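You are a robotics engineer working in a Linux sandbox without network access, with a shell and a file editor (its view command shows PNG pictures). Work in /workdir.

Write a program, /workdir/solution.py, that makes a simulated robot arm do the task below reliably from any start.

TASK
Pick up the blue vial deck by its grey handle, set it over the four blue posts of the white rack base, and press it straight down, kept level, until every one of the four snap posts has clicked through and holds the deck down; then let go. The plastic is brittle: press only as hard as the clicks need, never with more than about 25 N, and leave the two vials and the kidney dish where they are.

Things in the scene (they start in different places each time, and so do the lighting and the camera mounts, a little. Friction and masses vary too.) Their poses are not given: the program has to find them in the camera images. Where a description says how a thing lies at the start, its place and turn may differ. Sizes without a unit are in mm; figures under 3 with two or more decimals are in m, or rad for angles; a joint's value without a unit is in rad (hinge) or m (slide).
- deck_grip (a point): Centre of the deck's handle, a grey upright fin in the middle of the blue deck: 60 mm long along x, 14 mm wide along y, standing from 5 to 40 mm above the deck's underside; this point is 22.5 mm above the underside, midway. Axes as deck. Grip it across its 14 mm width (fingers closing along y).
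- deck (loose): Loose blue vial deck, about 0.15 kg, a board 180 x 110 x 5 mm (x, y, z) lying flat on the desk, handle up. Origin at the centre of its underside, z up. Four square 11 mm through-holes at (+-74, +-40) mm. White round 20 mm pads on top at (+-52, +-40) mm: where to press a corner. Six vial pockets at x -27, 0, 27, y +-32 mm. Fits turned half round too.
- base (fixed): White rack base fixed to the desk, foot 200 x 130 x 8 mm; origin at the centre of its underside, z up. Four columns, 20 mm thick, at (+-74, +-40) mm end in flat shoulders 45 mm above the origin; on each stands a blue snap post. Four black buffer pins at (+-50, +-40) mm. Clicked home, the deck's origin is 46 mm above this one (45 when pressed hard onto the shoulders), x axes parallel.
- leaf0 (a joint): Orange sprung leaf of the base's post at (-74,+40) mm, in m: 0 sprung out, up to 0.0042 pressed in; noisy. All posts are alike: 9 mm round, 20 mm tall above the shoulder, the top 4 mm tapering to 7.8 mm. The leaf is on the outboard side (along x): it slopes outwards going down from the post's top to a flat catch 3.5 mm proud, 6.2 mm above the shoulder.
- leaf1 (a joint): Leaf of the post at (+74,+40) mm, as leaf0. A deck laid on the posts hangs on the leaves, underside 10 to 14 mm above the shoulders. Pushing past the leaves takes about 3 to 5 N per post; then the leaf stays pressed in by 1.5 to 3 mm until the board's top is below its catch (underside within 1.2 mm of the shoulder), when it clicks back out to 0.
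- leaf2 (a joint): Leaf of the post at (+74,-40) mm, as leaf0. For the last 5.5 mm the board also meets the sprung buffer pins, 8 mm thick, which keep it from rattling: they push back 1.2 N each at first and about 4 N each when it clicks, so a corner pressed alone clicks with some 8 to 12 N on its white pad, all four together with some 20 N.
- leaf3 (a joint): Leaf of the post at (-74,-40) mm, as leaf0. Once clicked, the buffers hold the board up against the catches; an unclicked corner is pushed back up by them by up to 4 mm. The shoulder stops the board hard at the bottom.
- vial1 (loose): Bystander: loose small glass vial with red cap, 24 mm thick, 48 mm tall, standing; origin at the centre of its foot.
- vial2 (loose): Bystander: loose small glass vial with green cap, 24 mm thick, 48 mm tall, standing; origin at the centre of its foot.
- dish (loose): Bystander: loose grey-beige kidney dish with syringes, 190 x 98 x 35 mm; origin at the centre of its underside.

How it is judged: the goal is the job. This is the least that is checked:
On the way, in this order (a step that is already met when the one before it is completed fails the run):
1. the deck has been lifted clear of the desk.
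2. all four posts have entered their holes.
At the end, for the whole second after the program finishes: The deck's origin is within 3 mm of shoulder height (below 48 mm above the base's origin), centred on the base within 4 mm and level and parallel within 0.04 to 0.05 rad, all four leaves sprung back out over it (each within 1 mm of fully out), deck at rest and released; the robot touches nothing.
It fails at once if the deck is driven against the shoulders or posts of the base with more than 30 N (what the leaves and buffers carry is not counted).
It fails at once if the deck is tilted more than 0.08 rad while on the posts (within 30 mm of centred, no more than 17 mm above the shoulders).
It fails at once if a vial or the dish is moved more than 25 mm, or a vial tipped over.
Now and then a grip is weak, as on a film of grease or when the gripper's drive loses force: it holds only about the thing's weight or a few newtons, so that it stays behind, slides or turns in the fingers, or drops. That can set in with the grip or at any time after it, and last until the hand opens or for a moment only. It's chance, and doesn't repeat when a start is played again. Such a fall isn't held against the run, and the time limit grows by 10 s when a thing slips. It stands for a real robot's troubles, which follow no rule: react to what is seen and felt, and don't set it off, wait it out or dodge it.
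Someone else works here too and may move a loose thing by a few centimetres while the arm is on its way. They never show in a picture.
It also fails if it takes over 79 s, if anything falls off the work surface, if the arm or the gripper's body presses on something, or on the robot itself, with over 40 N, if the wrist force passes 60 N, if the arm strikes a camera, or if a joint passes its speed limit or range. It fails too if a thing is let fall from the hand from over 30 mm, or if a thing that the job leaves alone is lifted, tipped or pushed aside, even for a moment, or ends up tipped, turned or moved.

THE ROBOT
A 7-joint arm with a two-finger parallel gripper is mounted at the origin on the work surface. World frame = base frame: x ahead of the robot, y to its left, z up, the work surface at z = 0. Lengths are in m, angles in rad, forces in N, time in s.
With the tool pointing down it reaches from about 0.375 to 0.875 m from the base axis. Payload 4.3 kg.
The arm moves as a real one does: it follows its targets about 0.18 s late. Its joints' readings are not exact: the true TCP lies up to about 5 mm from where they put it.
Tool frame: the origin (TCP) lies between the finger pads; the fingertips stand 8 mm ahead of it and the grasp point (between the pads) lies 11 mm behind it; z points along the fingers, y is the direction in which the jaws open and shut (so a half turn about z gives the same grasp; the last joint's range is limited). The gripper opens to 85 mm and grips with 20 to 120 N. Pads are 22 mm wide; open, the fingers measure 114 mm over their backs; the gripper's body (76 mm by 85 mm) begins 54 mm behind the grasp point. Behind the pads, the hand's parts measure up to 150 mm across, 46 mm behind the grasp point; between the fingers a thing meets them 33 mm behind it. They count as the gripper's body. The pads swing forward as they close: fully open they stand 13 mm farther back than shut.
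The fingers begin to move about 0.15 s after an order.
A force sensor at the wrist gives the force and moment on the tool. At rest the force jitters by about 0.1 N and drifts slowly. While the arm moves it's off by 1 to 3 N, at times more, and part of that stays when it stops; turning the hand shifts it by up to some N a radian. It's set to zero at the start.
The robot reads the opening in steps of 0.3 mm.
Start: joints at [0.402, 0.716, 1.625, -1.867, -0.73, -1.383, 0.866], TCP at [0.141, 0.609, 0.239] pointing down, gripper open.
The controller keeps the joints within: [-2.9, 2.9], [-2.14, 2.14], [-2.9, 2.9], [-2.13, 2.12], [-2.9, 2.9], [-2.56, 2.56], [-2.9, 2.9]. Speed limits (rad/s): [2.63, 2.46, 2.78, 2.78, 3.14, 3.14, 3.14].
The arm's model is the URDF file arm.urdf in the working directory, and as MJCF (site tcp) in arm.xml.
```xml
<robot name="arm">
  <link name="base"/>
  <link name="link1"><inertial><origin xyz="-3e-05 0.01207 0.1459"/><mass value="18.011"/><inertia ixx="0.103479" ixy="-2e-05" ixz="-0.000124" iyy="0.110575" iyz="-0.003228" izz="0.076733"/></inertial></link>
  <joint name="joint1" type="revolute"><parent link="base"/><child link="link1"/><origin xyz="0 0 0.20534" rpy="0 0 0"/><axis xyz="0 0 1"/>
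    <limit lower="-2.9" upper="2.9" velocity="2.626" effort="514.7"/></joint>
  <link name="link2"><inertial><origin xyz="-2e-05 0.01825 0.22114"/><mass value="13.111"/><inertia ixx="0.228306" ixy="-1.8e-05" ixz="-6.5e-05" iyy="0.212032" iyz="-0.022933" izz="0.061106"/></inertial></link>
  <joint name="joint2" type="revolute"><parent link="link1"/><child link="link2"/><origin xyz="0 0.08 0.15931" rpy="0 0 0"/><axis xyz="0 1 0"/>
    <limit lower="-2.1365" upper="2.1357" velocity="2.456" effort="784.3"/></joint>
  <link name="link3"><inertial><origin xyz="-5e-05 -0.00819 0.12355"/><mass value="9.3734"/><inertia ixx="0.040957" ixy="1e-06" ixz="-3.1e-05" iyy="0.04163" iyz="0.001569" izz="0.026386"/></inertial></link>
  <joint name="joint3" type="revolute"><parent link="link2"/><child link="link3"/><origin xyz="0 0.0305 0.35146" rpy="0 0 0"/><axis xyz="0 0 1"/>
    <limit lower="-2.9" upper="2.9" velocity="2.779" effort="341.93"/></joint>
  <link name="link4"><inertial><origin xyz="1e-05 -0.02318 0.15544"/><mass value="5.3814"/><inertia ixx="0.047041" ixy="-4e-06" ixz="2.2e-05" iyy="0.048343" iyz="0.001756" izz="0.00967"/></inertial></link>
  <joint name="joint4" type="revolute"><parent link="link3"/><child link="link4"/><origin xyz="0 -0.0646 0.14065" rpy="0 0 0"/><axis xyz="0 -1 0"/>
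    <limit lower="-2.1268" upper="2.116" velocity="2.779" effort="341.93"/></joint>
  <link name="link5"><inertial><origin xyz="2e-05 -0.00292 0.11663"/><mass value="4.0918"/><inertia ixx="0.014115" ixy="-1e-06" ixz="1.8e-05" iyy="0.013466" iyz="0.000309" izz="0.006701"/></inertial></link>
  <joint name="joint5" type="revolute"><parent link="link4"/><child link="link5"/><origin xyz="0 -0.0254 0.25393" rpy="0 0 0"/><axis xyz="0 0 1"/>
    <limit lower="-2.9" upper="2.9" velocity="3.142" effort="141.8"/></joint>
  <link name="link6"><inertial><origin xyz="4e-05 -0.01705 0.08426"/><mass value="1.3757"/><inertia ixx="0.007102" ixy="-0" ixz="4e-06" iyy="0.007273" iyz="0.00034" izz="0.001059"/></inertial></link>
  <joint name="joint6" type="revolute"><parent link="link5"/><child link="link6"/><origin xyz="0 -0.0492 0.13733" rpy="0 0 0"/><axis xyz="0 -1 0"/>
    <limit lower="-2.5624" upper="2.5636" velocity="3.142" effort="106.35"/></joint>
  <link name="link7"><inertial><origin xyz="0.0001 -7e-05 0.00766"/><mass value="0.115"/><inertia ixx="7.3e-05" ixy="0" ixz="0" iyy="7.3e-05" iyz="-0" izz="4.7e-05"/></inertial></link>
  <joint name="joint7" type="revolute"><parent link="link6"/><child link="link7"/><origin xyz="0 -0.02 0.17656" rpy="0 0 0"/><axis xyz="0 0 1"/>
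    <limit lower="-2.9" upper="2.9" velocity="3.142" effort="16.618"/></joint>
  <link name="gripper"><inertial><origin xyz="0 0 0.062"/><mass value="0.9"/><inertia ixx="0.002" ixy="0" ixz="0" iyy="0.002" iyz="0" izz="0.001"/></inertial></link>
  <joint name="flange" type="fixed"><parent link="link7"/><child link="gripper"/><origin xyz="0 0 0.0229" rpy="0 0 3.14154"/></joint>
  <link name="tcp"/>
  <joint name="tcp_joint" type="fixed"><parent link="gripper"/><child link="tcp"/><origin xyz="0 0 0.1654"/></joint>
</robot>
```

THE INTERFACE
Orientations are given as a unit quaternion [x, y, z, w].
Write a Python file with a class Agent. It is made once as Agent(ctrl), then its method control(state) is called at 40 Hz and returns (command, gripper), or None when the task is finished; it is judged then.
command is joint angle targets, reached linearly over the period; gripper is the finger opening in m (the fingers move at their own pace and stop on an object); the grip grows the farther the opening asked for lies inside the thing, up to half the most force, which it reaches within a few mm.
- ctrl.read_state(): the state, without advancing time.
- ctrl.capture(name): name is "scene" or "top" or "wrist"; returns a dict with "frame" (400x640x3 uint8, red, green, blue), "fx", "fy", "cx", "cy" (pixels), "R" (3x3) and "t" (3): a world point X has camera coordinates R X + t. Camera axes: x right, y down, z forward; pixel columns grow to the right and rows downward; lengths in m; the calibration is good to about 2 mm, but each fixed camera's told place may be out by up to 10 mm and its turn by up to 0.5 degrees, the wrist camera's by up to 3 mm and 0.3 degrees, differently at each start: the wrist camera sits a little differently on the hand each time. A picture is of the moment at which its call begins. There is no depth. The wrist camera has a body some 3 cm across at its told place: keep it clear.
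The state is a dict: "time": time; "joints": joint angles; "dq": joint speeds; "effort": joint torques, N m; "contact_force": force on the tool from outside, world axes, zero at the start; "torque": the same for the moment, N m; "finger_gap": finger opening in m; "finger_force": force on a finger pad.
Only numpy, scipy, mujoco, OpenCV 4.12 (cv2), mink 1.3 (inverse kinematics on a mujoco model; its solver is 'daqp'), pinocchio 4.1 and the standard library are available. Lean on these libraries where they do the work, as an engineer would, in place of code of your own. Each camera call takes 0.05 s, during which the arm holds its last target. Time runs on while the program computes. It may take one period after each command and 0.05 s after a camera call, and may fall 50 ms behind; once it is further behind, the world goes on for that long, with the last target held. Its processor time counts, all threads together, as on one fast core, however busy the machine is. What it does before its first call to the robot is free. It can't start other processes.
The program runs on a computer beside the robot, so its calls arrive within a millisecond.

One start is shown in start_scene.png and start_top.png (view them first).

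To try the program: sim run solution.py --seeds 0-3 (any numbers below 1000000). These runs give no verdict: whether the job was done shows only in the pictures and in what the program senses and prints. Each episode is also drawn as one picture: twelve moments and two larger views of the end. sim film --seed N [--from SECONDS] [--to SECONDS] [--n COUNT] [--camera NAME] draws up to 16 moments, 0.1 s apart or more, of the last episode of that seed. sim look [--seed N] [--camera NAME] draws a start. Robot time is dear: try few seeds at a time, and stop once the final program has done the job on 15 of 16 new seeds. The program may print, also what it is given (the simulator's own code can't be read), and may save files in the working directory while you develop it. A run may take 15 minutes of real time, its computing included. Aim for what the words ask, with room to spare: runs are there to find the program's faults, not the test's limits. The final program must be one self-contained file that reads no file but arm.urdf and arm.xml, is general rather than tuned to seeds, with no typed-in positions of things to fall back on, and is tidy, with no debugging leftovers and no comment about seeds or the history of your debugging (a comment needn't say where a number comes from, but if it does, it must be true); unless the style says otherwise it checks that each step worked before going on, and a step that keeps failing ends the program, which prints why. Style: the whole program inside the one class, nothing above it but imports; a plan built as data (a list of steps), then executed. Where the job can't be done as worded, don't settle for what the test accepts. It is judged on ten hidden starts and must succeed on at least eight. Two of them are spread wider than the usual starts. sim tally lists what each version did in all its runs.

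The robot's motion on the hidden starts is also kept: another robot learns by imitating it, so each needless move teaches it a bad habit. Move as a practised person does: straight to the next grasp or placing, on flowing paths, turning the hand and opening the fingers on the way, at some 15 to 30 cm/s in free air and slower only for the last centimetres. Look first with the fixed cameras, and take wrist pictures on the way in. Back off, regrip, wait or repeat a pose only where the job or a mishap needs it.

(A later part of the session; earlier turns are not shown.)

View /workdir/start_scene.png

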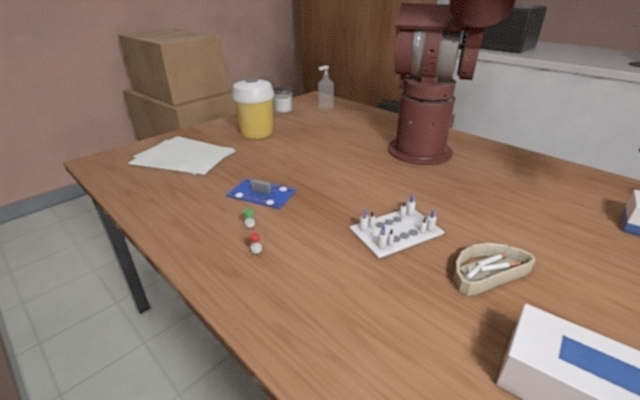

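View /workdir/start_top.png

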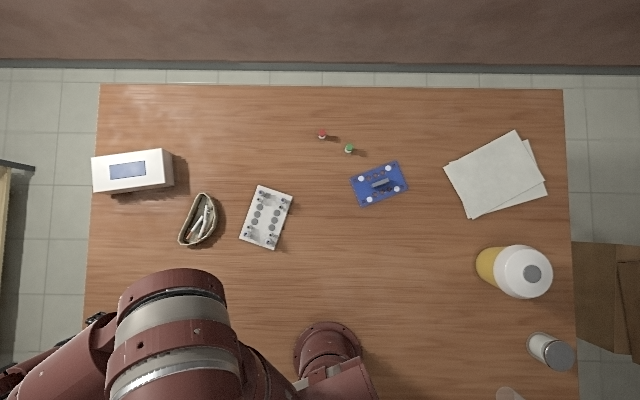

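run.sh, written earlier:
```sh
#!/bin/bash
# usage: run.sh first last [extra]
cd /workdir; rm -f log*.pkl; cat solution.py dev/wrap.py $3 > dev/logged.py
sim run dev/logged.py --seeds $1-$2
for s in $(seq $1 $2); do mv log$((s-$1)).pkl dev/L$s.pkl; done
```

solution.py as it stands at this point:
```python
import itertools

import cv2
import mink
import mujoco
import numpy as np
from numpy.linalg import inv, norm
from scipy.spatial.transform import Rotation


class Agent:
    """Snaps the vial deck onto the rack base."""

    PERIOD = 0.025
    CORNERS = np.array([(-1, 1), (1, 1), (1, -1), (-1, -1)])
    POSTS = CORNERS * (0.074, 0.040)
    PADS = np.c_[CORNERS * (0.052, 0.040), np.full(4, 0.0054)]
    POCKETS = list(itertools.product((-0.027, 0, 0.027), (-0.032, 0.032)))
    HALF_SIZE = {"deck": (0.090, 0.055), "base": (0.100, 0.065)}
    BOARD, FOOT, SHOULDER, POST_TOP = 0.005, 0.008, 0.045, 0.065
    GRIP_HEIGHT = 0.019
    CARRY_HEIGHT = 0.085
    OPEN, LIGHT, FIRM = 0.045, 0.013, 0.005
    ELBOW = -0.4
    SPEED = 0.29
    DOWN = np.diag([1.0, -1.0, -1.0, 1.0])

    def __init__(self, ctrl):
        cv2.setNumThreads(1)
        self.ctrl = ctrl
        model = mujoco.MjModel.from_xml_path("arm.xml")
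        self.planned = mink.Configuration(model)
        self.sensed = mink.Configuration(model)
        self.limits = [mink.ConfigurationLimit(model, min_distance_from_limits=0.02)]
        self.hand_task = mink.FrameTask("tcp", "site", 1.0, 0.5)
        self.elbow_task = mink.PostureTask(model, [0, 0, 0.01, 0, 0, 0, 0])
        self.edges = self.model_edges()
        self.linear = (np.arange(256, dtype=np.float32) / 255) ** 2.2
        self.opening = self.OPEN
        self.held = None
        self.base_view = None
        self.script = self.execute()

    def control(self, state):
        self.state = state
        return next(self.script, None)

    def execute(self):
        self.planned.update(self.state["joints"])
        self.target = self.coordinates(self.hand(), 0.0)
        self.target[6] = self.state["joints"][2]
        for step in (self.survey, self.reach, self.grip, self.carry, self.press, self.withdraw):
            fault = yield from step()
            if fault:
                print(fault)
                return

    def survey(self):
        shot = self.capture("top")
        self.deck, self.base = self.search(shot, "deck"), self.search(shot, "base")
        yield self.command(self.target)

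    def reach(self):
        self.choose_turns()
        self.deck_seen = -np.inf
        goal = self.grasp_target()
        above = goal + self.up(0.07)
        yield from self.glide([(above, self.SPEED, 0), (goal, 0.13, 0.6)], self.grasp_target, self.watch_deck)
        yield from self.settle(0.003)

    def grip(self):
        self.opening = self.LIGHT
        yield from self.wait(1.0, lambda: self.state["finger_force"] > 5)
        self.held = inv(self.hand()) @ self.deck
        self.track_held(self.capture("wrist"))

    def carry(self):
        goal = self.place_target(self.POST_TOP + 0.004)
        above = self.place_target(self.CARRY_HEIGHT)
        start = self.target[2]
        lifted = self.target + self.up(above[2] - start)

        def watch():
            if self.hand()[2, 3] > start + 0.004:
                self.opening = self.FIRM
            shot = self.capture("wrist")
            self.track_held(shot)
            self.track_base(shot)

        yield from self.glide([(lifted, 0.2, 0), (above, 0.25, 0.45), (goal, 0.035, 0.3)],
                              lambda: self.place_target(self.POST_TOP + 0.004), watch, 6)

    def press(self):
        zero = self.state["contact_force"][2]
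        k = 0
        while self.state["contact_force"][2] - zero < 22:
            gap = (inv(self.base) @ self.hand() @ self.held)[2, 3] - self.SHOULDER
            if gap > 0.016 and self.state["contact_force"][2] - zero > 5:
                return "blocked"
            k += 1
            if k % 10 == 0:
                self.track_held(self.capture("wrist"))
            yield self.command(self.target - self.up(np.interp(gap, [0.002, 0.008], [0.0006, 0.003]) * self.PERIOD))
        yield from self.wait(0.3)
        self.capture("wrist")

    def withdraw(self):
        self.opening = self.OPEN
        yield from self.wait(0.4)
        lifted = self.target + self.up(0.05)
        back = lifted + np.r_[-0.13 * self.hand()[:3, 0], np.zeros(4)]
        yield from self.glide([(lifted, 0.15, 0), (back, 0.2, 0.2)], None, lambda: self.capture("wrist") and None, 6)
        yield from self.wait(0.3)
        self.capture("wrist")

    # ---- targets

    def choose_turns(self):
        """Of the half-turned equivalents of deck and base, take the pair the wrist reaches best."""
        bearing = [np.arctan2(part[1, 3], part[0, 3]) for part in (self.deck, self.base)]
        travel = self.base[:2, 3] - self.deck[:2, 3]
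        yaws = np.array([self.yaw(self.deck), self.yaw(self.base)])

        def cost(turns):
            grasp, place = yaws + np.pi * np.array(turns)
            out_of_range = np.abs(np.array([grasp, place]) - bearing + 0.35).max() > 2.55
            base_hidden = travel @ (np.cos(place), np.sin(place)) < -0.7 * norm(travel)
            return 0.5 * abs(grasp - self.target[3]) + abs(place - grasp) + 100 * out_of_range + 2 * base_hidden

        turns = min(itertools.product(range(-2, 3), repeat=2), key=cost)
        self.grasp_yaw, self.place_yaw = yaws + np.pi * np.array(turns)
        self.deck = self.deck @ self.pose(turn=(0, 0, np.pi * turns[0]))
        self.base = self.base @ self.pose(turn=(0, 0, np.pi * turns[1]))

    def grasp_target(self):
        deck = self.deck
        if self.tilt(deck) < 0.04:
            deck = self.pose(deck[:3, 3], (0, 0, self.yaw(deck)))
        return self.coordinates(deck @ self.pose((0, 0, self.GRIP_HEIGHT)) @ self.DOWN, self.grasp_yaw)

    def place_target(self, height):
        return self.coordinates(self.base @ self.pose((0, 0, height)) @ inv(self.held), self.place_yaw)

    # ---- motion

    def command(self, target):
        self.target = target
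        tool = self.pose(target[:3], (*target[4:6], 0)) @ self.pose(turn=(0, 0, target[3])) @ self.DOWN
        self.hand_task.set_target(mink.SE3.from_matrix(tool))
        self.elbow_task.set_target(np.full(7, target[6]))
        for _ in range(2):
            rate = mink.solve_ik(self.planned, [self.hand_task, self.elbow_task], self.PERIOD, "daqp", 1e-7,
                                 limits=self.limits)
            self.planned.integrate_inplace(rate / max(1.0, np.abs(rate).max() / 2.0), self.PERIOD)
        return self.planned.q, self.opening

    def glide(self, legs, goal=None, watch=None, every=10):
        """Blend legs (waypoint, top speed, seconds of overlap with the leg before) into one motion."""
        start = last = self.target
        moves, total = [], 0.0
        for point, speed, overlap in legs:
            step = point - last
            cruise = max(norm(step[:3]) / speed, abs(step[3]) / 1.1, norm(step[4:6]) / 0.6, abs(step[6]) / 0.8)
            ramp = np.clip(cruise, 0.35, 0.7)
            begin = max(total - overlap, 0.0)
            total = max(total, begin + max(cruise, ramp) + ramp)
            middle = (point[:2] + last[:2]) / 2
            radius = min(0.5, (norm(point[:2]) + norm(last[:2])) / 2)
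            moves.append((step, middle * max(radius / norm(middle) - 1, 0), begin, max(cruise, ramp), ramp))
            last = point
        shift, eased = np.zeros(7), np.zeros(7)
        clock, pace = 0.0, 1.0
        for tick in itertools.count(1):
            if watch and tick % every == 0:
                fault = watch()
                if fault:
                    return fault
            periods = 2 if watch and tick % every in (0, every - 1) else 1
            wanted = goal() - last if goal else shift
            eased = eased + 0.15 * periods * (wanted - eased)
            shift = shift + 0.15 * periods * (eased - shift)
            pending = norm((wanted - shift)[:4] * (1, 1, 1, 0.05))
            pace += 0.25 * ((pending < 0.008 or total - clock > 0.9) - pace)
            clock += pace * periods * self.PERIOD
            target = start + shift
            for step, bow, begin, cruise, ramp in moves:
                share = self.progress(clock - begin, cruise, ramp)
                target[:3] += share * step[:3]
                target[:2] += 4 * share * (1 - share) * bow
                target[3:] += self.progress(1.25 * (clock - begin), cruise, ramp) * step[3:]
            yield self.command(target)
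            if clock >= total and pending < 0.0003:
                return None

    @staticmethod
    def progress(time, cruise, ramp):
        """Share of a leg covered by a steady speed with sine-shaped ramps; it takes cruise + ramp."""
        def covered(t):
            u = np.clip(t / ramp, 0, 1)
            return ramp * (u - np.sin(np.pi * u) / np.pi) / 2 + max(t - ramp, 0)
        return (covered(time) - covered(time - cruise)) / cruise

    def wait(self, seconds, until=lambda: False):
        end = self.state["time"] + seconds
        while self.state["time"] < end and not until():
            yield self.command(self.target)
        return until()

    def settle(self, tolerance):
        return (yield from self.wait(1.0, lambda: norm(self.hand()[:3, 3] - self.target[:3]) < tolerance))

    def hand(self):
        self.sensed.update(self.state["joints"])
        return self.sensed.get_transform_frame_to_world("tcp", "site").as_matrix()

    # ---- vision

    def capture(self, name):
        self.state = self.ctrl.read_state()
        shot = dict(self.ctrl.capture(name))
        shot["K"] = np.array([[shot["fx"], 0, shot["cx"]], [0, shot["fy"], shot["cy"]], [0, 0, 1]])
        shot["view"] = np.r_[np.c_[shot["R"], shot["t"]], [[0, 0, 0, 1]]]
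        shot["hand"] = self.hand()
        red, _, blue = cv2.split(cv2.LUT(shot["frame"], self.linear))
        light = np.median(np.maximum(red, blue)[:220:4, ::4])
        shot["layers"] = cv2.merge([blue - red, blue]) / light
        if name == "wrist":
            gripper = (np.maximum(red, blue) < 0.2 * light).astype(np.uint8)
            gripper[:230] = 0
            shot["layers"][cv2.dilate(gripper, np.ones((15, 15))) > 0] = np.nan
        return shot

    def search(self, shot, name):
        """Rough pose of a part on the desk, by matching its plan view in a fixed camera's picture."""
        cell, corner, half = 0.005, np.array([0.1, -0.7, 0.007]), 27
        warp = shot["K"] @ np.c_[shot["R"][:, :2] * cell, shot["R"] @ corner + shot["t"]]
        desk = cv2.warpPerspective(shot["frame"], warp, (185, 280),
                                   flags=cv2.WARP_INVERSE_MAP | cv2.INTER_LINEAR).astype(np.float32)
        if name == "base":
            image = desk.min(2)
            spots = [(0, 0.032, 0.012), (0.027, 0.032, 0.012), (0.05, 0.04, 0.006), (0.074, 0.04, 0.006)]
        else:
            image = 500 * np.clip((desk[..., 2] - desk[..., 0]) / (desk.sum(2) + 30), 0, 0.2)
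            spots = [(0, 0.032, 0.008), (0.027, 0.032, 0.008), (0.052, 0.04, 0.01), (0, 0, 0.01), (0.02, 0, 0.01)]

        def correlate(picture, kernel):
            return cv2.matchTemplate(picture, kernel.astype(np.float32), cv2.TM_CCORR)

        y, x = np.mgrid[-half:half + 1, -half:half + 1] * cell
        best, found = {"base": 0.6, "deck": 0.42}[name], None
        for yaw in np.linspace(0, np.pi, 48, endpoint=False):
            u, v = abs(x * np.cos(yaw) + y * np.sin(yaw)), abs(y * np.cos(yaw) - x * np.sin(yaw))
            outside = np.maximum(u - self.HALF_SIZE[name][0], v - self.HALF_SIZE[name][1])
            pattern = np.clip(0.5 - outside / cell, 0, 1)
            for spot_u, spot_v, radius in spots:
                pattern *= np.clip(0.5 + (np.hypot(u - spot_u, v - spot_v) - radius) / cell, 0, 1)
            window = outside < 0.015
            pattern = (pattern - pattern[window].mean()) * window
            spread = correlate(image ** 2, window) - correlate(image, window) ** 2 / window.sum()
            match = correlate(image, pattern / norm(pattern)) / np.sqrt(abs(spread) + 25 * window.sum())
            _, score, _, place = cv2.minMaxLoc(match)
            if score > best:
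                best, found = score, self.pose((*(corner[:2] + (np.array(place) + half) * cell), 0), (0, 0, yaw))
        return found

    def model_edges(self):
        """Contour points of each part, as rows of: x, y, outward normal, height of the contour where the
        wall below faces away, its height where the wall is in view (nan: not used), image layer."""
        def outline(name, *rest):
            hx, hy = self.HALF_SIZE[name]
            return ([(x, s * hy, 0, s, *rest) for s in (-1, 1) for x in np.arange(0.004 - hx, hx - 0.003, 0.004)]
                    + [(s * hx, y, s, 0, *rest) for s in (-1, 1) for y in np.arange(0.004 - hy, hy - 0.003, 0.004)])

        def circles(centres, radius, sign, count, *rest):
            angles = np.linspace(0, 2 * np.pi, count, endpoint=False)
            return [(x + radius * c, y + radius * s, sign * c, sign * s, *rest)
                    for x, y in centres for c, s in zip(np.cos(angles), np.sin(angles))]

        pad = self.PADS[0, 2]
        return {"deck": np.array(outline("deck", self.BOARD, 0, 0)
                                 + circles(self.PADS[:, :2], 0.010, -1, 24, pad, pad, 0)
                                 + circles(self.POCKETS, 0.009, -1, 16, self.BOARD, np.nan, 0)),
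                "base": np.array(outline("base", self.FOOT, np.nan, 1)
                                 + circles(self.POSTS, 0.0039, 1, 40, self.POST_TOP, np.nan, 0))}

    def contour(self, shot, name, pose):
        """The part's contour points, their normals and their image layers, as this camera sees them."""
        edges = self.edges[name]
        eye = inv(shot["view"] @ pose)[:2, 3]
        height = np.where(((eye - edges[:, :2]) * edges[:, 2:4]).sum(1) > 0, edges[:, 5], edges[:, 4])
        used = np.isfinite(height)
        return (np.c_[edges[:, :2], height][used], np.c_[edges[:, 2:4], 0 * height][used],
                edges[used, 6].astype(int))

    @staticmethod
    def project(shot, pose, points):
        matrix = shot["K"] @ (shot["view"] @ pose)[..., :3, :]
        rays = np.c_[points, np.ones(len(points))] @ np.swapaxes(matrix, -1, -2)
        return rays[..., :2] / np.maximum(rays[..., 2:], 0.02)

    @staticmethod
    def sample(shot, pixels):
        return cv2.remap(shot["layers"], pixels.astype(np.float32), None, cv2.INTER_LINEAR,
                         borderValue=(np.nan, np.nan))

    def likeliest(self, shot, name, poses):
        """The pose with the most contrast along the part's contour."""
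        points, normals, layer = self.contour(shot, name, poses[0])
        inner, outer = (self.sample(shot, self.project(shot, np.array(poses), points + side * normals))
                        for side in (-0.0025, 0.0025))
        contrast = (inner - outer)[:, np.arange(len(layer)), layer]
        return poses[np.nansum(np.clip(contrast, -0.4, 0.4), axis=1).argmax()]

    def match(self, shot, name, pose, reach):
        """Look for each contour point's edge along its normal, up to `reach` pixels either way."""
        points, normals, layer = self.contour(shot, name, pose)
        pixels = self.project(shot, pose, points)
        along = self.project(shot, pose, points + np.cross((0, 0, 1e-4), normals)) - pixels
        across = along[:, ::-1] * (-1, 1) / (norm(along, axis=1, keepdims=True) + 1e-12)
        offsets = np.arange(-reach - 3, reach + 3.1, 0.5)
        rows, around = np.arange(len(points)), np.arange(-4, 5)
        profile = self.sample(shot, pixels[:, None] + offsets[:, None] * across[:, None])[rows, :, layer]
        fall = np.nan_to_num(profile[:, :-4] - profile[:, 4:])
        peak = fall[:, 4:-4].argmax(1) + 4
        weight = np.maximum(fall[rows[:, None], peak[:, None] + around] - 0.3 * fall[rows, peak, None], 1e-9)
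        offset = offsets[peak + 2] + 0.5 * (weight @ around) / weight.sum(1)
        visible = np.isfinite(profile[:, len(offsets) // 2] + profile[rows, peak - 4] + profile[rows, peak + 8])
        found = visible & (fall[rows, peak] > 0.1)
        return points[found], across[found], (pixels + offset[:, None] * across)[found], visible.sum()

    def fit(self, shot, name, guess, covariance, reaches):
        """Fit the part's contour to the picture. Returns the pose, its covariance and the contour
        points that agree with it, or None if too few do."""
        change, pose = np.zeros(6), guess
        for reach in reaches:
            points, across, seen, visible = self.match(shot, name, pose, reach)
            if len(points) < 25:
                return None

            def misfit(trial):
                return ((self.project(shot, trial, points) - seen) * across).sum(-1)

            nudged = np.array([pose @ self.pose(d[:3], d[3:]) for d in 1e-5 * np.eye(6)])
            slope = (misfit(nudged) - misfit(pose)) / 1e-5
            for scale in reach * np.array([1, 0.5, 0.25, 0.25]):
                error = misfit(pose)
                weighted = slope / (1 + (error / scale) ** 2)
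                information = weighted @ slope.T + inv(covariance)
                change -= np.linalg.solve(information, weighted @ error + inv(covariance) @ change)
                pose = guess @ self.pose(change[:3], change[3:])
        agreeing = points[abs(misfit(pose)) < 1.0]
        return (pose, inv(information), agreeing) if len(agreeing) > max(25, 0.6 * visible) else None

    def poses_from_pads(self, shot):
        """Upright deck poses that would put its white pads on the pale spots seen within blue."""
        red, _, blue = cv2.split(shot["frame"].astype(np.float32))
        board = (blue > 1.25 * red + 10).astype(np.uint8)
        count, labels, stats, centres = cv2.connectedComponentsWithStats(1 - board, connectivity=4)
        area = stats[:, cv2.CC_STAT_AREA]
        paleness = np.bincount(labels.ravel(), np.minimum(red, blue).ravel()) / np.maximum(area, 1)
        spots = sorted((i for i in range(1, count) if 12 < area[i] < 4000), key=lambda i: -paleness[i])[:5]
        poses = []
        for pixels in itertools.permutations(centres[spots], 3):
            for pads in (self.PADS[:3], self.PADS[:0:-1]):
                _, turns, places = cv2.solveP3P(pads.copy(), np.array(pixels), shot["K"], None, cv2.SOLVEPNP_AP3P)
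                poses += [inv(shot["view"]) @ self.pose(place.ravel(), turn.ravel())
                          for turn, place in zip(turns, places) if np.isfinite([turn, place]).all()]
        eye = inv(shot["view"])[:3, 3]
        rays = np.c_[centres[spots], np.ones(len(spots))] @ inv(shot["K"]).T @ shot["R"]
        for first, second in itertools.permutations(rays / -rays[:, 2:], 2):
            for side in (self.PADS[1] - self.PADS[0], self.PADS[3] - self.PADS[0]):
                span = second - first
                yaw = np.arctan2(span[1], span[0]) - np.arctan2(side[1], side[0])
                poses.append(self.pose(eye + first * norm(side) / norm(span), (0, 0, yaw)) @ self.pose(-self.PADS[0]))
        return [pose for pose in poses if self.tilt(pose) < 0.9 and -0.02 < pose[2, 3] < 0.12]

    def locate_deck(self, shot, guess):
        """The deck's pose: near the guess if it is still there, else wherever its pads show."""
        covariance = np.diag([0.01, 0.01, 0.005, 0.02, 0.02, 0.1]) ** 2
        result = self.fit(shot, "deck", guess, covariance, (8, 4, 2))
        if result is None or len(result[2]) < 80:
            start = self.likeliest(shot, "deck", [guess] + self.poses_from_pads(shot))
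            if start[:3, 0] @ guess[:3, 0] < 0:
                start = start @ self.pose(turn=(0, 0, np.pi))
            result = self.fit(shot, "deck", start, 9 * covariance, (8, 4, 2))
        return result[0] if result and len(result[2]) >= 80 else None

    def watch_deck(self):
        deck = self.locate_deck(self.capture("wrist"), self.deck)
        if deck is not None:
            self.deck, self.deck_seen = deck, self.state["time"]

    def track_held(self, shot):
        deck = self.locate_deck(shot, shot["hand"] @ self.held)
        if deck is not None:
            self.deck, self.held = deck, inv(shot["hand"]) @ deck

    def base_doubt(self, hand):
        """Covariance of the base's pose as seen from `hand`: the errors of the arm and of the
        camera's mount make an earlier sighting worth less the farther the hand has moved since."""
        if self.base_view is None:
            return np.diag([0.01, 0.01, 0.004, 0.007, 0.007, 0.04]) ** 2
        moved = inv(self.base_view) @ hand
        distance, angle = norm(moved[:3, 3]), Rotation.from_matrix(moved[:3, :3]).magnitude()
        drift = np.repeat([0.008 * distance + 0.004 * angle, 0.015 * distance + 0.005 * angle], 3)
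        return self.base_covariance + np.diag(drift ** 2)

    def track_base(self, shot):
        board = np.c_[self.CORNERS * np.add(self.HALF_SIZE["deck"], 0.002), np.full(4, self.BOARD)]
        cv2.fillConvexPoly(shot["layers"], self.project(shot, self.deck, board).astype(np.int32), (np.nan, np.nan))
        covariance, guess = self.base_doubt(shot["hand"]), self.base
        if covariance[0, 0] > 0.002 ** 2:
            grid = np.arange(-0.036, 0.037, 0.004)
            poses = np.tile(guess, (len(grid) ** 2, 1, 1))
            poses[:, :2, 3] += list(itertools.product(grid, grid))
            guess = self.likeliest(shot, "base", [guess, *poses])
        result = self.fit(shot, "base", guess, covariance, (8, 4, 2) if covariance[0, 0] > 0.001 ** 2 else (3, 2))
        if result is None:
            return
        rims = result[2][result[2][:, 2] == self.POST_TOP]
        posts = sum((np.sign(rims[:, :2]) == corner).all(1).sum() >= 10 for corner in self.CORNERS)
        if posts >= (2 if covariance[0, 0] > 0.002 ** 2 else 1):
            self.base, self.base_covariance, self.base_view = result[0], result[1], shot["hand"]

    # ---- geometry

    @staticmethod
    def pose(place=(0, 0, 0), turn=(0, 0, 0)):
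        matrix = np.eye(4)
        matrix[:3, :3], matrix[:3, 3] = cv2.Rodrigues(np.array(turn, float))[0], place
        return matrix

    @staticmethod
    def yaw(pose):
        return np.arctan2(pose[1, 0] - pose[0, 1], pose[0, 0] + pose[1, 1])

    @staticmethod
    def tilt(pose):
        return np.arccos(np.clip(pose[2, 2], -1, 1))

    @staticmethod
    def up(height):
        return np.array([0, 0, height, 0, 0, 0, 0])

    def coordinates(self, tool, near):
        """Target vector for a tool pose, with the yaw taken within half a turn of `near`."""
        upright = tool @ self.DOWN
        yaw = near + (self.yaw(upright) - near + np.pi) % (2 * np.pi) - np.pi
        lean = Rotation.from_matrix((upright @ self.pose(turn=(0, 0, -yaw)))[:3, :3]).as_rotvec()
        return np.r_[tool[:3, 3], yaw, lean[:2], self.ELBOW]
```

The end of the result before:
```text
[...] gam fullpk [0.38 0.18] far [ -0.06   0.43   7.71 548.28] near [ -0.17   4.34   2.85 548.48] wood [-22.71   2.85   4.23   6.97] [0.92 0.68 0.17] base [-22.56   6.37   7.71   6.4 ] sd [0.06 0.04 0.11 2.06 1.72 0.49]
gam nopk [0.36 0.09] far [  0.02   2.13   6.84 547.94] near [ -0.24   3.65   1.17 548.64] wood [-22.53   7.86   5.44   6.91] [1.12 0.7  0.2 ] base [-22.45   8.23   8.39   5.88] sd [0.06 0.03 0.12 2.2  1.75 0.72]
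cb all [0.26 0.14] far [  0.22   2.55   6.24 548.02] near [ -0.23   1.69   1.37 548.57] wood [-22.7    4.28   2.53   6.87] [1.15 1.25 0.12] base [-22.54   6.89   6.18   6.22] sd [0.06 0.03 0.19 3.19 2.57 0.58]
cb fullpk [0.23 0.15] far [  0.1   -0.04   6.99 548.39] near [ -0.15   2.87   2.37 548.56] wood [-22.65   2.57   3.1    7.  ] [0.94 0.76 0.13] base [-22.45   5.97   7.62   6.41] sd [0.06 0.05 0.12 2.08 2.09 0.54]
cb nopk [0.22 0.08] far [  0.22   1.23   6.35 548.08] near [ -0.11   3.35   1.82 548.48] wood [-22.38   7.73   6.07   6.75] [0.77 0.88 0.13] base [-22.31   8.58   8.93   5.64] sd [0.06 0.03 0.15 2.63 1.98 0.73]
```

```bash
cd /workdir; python3 - <<'E'
s=open('solution.py').read()
s=s.replace("** 2.2","** 1.4").replace("< 0.2 * light","< 0.36 * light").replace("self.linear","self.tone")
s=s.replace('''pad, pad, 0)
                                 + circles(self.POCKETS, 0.009, -1, 16, self.BOARD, np.nan, 0)),''','pad, pad, 0)),')
s=s.replace("    POCKETS = list(itertools.product((-0.027, 0, 0.027), (-0.032, 0.032)))\n","")
open('solution.py','w').write(s)
E
dev/run.sh 2 2; python3 dev/L.py 2 4 40
```

View /workdir/a.png

```text
seed 2: stopped at 24.20 s: the program stopped with an error, or used up its computing time (24.2 s, 0.12 s of it while the program computed)
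  peaks (forces smoothed over 0.04 s; joint_speed as a share of its limit): {'wrist_N': 22.53, 'joint_speed': 0.38}; upsets: ['deck was moved 19 mm at 2.6 s']
  printed:
    Traceback (most recent call last):
      File "/workdir/dev/logged.py", line 459, in control
        r=super().control(st)
      File "/workdir/dev/logged.py", line 45, in control
        return next(self.script, None)
      File "/workdir/dev/logged.py", line 52, in execute
        fault = yield from step()
                ^^^^^^^^^^^^^^^^^
      File "/workdir/dev/logged.py", line 111, in withdraw
        yield from self.glide([(lifted, 0.15, 0), (back, 0.2, 0.2)], None, lambda: self.capture("wrist") and None, 6)
      File "/workdir/dev/logged.py", line 174, in glide
        fault = watch()
      File "/workdir/dev/logged.py", line 111, in <lambda>
        yield from self.glide([(lifted, 0.15, 0), (back, 0.2, 0.2)], None, lambda: self.capture("wrist") and None, 6)
                                                                                   ~~~~~~~~~~~~^^^^^^^^^
      File "/workdir/dev/logged.py", line 457, in capture
        sh=super().capture(name); _pk.dump(('f',s.state['time'],name,{k:v for k,v in sh.items() if k!='layers'},s.state),s._f); return sh
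                                  ~~~~~~~~^^^^^^^^^^^^^^^^^^^^^^^^^^^^^^^^^^^^^^^^^^^^^^^^^^^^^^^^^^^^^^^^^^^^^^^^^^^^^^^^^^^^
    OSError: [Errno 27] File too large
seed 2 drawn, picture: /workdir/pics/film_4_2.png
1 run
0 0.00 survey [141.1  608.66 238.91] deck [ 590.    220.      0.      0.      0.   2879.79] base [ 550.   -300.      0.      0.      0.   2814.34] 85.5 0.0
1 0.42 reach [141.16 608.64 238.94] deck [ 590.   220.     0.     0.     0.  -261.8] base [ 550.   -300.      0.      0.      0.   -327.25] 73.1 0.0
2 0.72 reach [153.08 600.91 234.88] deck [ 590.   220.     0.     0.     0.  -261.8] base [ 550.   -300.      0.      0.      0.   -327.25] 44.9 0.0
3 1.02 reach [197.14 564.4  223.34] deck [ 590.   220.     0.     0.     0.  -261.8] base [ 550.   -300.      0.      0.      0.   -327.25] 44.9 0.0
4 1.32 reach [250.26 518.39 206.06] deck [ 590.   220.     0.     0.     0.  -261.8] base [ 550.   -300.      0.      0.      0.   -327.25] 44.9 0.0
5 1.62 reach [300.87 467.29 186.58] deck [ 590.   220.     0.     0.     0.  -261.8] base [ 550.   -300.      0.      0.      0.   -327.25] 44.9 0.0
6 1.93 reach [353.82 422.29 170.39] deck [ 574.64  201.46   -8.91  -36.1    38.02 -315.32] base [ 550.   -300.      0.      0.      0.   -327.25] 44.9 0.0
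7 2.23 reach [403.15 372.72 150.79] deck [ 572.64  205.47   -6.31  -39.27   22.73 -312.53] base [ 550.   -300.      0.      0.      0.   -327.25] 44.9 0.0
8 2.52 reach [449.97 317.91 128.22] deck [ 572.3   210.29   -2.49  -26.88   11.58 -301.61] base [ 550.   -300.      0.      0.      0.   -327.25] 44.9 0.0
9 2.83 reach [497.43 274.78 109.86] deck [ 589.67  203.36   -0.7    -9.17    1.16 -296.7 ] base [ 550.   -300.      0.      0.      0.   -327.25] 44.9 0.0
10 3.12 reach [546.22 233.29  96.59] deck [ 590.35  204.17   -0.49   -6.38    1.99 -296.03] base [ 550.   -300.      0.      0.      0.   -327.25] 44.9 0.0
11 3.42 reach [579.39 210.45  78.18] deck [ 590.22  204.92   -0.59   -7.1     0.61 -295.73] base [ 550.   -300.      0.      0.      0.   -327.25] 44.9 0.0
12 3.73 reach [588.05 204.63  41.88] deck [ 590.17  205.13   -0.76   -7.15    0.51 -296.76] base [ 550.   -300.      0.      0.      0.   -327.25] 44.9 0.0
13 4.40 carry [590.59 205.02  19.34] deck [ -0.28  -2.24 -19.56  -6.73   2.63  -1.92] base [ 550.   -300.      0.      0.      0.   -327.25] 14.0 8.0
14 4.58 carry [590.62 205.05  19.37] deck [ -0.3   -2.33 -19.63  -6.24   2.31  -1.88] base [ 550.   -300.      0.      0.      0.   -327.25] 13.6 27.7
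15 4.78 carry [590.92 205.29  20.14] deck [ -0.28  -2.35 -19.69  -2.19   0.54  -2.18] base [ 550.   -300.      0.      0.      0.   -327.25] 13.6 26.7
16 4.97 carry [589.23 203.29  43.72] deck [ -0.3   -2.41 -19.6   -2.04   2.58  -1.79] base [ 550.   -300.      0.      0.      0.   -327.25] 13.6 26.7
17 5.17 carry [592.29 204.04  85.92] deck [ -0.29  -2.37 -19.6   -4.06   3.14  -1.53] base [ 550.   -300.      0.      0.      0.   -327.25] 13.6 26.7
18 5.38 carry [594.81 194.5  106.46] deck [ -0.29  -2.37 -19.74  -4.35   3.23  -1.5 ] base [ 550.   -300.      0.      0.      0.   -327.25] 13.0 61.2
19 5.58 carry [584.78 155.5  102.98] deck [ -0.32  -2.42 -19.71  -2.33   4.23  -1.75] base [ 550.   -300.      0.      0.      0.   -327.25] 13.0 61.2
20 5.78 carry [580.53 106.98 103.07] deck [ -0.3   -2.4  -19.72  -2.67   3.51  -1.37] base [ 550.   -300.      0.      0.      0.   -327.25] 13.0 61.3
21 5.97 carry [576.91  57.36 103.73] deck [ -0.32  -2.41 -19.76  -2.07   3.06  -1.52] base [ 550.   -300.      0.      0.      0.   -327.25] 13.0 61.3
22 6.17 carry [572.59   7.54 103.63] deck [ -0.31  -2.41 -19.76  -2.62   2.96  -1.44] base [ 550.   -300.      0.      0.      0.   -327.25] 13.0 61.3
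23 6.38 carry [568.42 -42.35 103.67] deck [ -0.34  -2.36 -19.71  -2.35   2.83  -1.63] base [ 550.   -300.      0.      0.      0.   -327.25] 13.0 61.3
24 6.58 carry [562.4  -92.51 103.66] deck [ -0.32  -2.35 -19.76  -2.02   2.56  -2.03] base [ 550.   -300.      0.      0.      0.   -327.25] 13.0 61.3
25 6.78 carry [ 557.89 -142.7   104.47] deck [ -0.32  -2.36 -19.82  -1.89   3.47  -1.62] base [ 530.08 -303.35   -1.48    1.11    2.05 -342.71] 13.0 61.3
26 6.97 carry [ 553.61 -192.56  104.36] deck [ -0.33  -2.36 -19.66  -2.6    5.26  -1.54] base [ 530.64 -303.09   -1.21    1.79    2.22 -341.77] 13.0 61.3
27 7.17 carry [ 541.58 -242.39  103.55] deck [ -0.33  -2.37 -19.74  -3.19   4.07  -1.75] base [ 531.12 -302.92   -1.27    2.37    2.23 -341.8 ] 13.0 61.3
28 7.38 carry [ 531.62 -281.64  103.2 ] deck [ -0.32  -2.36 -19.71  -3.37   3.6   -1.91] base [ 531.12 -302.92   -1.27    2.37    2.23 -341.8 ] 13.0 61.3
29 7.58 carry [ 531.87 -298.62  103.16] deck [ -0.35  -2.35 -19.8   -3.48   2.84  -1.66] base [ 531.12 -302.92   -1.27    2.37    2.23 -341.8 ] 13.0 61.3
30 7.78 carry [ 532.07 -299.44  100.03] deck [ -0.32  -2.33 -19.85  -4.56   3.51  -1.46] base [ 531.12 -302.92   -1.27    2.37    2.23 -341.8 ] 13.0 61.3
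31 7.97 carry [ 532.43 -299.57   93.89] deck [ -0.34  -2.34 -19.79  -3.8    3.36  -1.8 ] base [ 531.12 -302.92   -1.27    2.37    2.23 -341.8 ] 13.0 61.3
32 8.40 press [ 533.51 -301.37   88.05] deck [ -0.33  -2.33 -19.81  -6.21   3.55  -1.82] base [ 531.12 -302.92   -1.27    2.37    2.23 -341.8 ] 13.0 61.3
33 8.70 press [ 533.66 -301.44   87.35] deck [ -0.34  -2.34 -19.83  -4.71   3.57  -1.81] base [ 531.12 -302.92   -1.27    2.37    2.23 -341.8 ] 13.0 61.3
34 9.00 press [ 532.38 -300.98   85.81] deck [ -0.31  -2.36 -19.78  -3.64   2.28  -1.3 ] base [ 531.12 -302.92   -1.27    2.37    2.23 -341.8 ] 13.0 61.3
35 9.30 press [ 532.55 -301.01   85.18] deck [ -0.3   -2.36 -19.81  -4.     2.78  -1.49] base [ 531.12 -302.92   -1.27    2.37    2.23 -341.8 ] 13.0 61.3
36 9.60 press [ 532.34 -300.93   84.32] deck [ -0.3   -2.35 -19.8   -4.43   2.39  -1.39] base [ 531.12 -302.92   -1.27    2.37    2.23 -341.8 ] 13.0 61.3
37 9.90 press [ 532.06 -301.     83.49] deck [ -0.25  -2.36 -19.81  -1.33   1.3   -2.31] base [ 531.12 -302.92   -1.27    2.37    2.23 -341.8 ] 13.0 61.3
38 10.20 press [ 532.09 -301.16   82.79] deck [ -0.23  -2.33 -19.84  -2.83   0.53  -1.62] base [ 531.12 -302.92   -1.27    2.37    2.23 -341.8 ] 13.0 61.4
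39 10.50 press [ 532.2  -301.19   82.08] deck [ -0.23  -2.34 -19.87  -3.07   0.58  -1.63] base [ 531.12 -302.92   -1.27    2.37    2.23 -341.8 ] 13.0 61.4
40 10.80 press [ 532.32 -301.21   81.37] deck [ -0.26  -2.37 -19.8   -2.45   0.99  -1.55] base [ 531.12 -302.92   -1.27    2.37    2.23 -341.8 ] 13.0 61.4
41 11.10 press [ 532.44 -301.24   80.66] deck [ -0.25  -2.35 -19.79  -4.14   1.67  -1.33] base [ 531.12 -302.92   -1.27    2.37    2.23 -341.8 ] 13.0 61.4
42 11.40 press [ 532.45 -301.23   79.92] deck [ -0.19  -2.34 -19.83  -2.97   0.72  -1.98] base [ 531.12 -302.92   -1.27    2.37    2.23 -341.8 ] 13.0 61.4
43 11.70 press [ 532.07 -301.12   79.01] deck [ -0.16  -2.36 -19.81  -2.15   0.51  -1.24] base [ 531.12 -302.92   -1.27    2.37    2.23 -341.8 ] 13.0 61.5
44 12.00 press [ 532.19 -301.15   78.32] deck [ -0.1   -2.38 -19.75  -1.06  -0.99  -1.35] base [ 531.12 -302.92   -1.27    2.37    2.23 -341.8 ] 13.0 61.5
45 12.30 press [ 532.33 -301.18   77.63] deck [ -0.04  -2.36 -19.77  -1.97  -2.28  -1.52] base [ 531.12 -302.92   -1.27    2.37    2.23 -341.8 ] 13.0 61.7
46 12.60 press [ 532.45 -301.17   76.91] deck [ -0.02  -2.38 -19.83  -4.19  -4.61  -1.08] base [ 531.12 -302.92   -1.27    2.37    2.23 -341.8 ] 13.0 61.8
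47 12.90 press [ 532.53 -301.18   76.26] deck [ -0.04  -2.39 -19.8   -3.88  -3.47  -1.31] base [ 531.12 -302.92   -1.27    2.37    2.23 -341.8 ] 13.0 62.3
48 13.20 press [ 532.55 -301.15   75.6 ] deck [ -0.08  -2.38 -19.83  -4.1   -2.88  -1.82] base [ 531.12 -302.92   -1.27    2.37    2.23 -341.8 ] 13.0 62.7
49 13.50 press [ 532.58 -301.15   74.94] deck [ -0.13  -2.36 -19.82  -2.03  -1.84  -2.2 ] base [ 531.12 -302.92   -1.27    2.37    2.23 -341.8 ] 13.0 62.9
50 13.80 press [ 532.67 -301.15   74.26] deck [ -0.16  -2.34 -19.77  -3.08   0.29  -2.11] base [ 531.12 -302.92   -1.27    2.37    2.23 -341.8 ] 13.0 63.0
51 14.10 press [ 532.77 -301.17   73.58] deck [ -0.18  -2.34 -19.82  -2.82  -0.58  -2.04] base [ 531.12 -302.92   -1.27    2.37    2.23 -341.8 ] 13.0 63.1
52 14.40 press [ 532.85 -301.16   72.87] deck [ -0.21  -2.38 -19.8   -2.53  -0.17  -1.7 ] base [ 531.12 -302.92   -1.27    2.37    2.23 -341.8 ] 13.0 63.2
53 14.70 press [ 532.94 -301.16   72.17] deck [ -0.22  -2.38 -19.75  -2.08   0.8   -2.02] base [ 531.12 -302.92   -1.27    2.37    2.23 -341.8 ] 13.0 63.3
54 15.00 press [ 532.32 -300.93   70.74] deck [ -0.28  -2.36 -19.74  -4.98   3.07  -1.1 ] base [ 531.12 -302.92   -1.27    2.37    2.23 -341.8 ] 13.0 61.9
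55 15.30 press [ 532.44 -300.99   70.23] deck [ -0.26  -2.29 -19.8   -6.53   1.82  -1.42] base [ 531.12 -302.92   -1.27    2.37    2.23 -341.8 ] 13.0 61.9
56 15.60 press [ 532.53 -301.     69.69] deck [ -0.32  -2.34 -19.79  -6.2    2.95  -1.5 ] base [ 531.12 -302.92   -1.27    2.37    2.23 -341.8 ] 13.0 62.6
57 15.90 press [ 532.58 -300.99   69.21] deck [ -0.34  -2.35 -19.75  -6.03   4.22  -1.81] base [ 531.12 -302.92   -1.27    2.37    2.23 -341.8 ] 13.0 62.8
58 16.20 press [ 532.5  -300.99   68.67] deck [ -0.29  -2.32 -19.77  -5.19   2.41  -1.83] base [ 531.12 -302.92   -1.27    2.37    2.23 -341.8 ] 13.0 63.0
59 16.50 press [ 532.51 -300.99   68.22] deck [ -0.3   -2.34 -19.79  -6.18   2.76  -1.49] base [ 531.12 -302.92   -1.27    2.37    2.23 -341.8 ] 13.0 63.1
60 16.80 press [ 532.55 -300.98   67.84] deck [ -0.33  -2.33 -19.8   -6.92   2.26  -1.78] base [ 531.12 -302.92   -1.27    2.37    2.23 -341.8 ] 13.0 63.2
61 17.10 press [ 532.58 -300.99   67.37] deck [ -0.41  -2.36 -19.8   -5.72   5.75  -1.72] base [ 531.12 -302.92   -1.27    2.37    2.23 -341.8 ] 13.0 62.8
62 17.40 press [ 532.51 -300.97   66.97] deck [ -0.28  -2.37 -19.76  -6.17   3.09  -1.63] base [ 531.12 -302.92   -1.27    2.37    2.23 -341.8 ] 13.0 62.8
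63 17.70 press [ 532.57 -300.96   66.82] deck [ -0.32  -2.39 -19.78  -6.36   2.49  -1.97] base [ 531.12 -302.92   -1.27    2.37    2.23 -341.8 ] 13.0 63.4
64 18.00 press [ 532.57 -300.97   66.62] deck [ -0.31  -2.35 -19.83  -7.84   2.69  -1.94] base [ 531.12 -302.92   -1.27    2.37    2.23 -341.8 ] 13.0 63.6
65 18.30 press [ 532.51 -300.97   66.41] deck [ -0.31  -2.34 -19.76  -6.58   3.47  -1.92] base [ 531.12 -302.92   -1.27    2.37    2.23 -341.8 ] 13.0 63.6
66 18.60 press [ 531.9  -300.79   65.85] deck [ -0.41  -2.38 -19.83  -5.3    4.77  -1.95] base [ 531.12 -302.92   -1.27    2.37    2.23 -341.8 ] 13.0 63.4
67 18.90 press [ 531.88 -300.81   65.61] deck [ -0.34  -2.34 -19.75  -7.2    2.66  -2.2 ] base [ 531.12 -302.92   -1.27    2.37    2.23 -341.8 ] 13.0 63.1
68 19.20 press [ 531.88 -300.76   65.56] deck [ -0.31  -2.34 -19.8   -8.75   2.37  -2.08] base [ 531.12 -302.92   -1.27    2.37    2.23 -341.8 ] 13.0 63.4
69 19.50 press [ 531.92 -300.82   65.44] deck [ -0.35  -2.32 -19.74  -6.99   3.66  -2.1 ] base [ 531.12 -302.92   -1.27    2.37    2.23 -341.8 ] 13.0 63.5
70 19.80 press [ 531.87 -300.8    65.32] deck [ -0.32  -2.35 -19.74  -6.04   3.01  -1.99] base [ 531.12 -302.92   -1.27    2.37    2.23 -341.8 ] 13.0 63.6
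71 20.10 press [ 531.93 -300.78   65.16] deck [ -0.33  -2.37 -19.7   -5.48   4.26  -1.87] base [ 531.12 -302.92   -1.27    2.37    2.23 -341.8 ] 13.0 63.7
72 20.40 press [ 531.95 -300.84   65.05] deck [ -0.36  -2.38 -19.72  -3.76   4.17  -1.66] base [ 531.12 -302.92   -1.27    2.37    2.23 -341.8 ] 13.0 63.8
73 20.70 press [ 531.92 -300.84   64.94] deck [ -0.34  -2.34 -19.78  -5.5    3.54  -1.92] base [ 531.12 -302.92   -1.27    2.37    2.23 -341.8 ] 13.0 63.8
74 21.00 press [ 532.02 -300.82   64.79] deck [ -0.41  -2.38 -19.75  -5.12   4.48  -1.97] base [ 531.12 -302.92   -1.27    2.37    2.23 -341.8 ] 13.0 63.8
75 21.30 press [ 531.92 -300.84   64.67] deck [ -0.33  -2.32 -19.77  -6.45   2.96  -1.84] base [ 531.12 -302.92   -1.27    2.37    2.23 -341.8 ] 13.0 64.0
76 21.60 press [ 531.89 -300.81   64.57] deck [ -0.29  -2.34 -19.79  -6.5    1.51  -2.36] base [ 531.12 -302.92   -1.27    2.37    2.23 -341.8 ] 13.0 64.1
77 21.90 press [ 531.93 -300.79   64.49] deck [ -0.29  -2.36 -19.76  -7.55   1.64  -2.32] base [ 531.12 -302.92   -1.27    2.37    2.23 -341.8 ] 13.0 64.4
78 22.43 withdraw [ 531.94 -300.79   64.47] deck [ -0.29  -2.36 -19.76  -7.55   1.64  -2.32] base [ 531.12 -302.92   -1.27    2.37    2.23 -341.8 ] 13.0 64.9
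79 22.95 withdraw [ 532.08 -300.91   63.57] deck [ -0.29  -2.36 -19.76  -7.55   1.64  -2.32] base [ 531.12 -302.92   -1.27    2.37    2.23 -341.8 ] 44.9 0.0
80 23.15 withdraw [ 532.31 -300.87   64.64] deck [ -0.29  -2.36 -19.76  -7.55   1.64  -2.32] base [ 531.12 -302.92   -1.27    2.37    2.23 -341.8 ] 44.9 0.0
81 23.35 withdraw [ 527.97 -300.16   85.74] deck [ -0.29  -2.36 -19.76  -7.55   1.64  -2.32] base [ 531.12 -302.92   -1.27    2.37    2.23 -341.8 ] 44.9 0.0
82 23.55 withdraw [ 532.17 -301.94  111.94] deck [ -0.29  -2.36 -19.76  -7.55   1.64  -2.32] base [ 531.12 -302.92   -1.27    2.37    2.23 -341.8 ] 44.9 0.0
83 23.75 withdraw [ 528.98 -301.23  115.45] deck [ -0.29  -2.36 -19.76  -7.55   1.64  -2.32] base [ 531.12 -302.92   -1.27    2.37    2.23 -341.8 ] 44.9 0.0
84 23.95 withdraw [ 503.87 -292.03  112.02] deck [ -0.29  -2.36 -19.76  -7.55   1.64  -2.32] base [ 531.12 -302.92   -1.27    2.37    2.23 -341.8 ] 44.9 0.0
```

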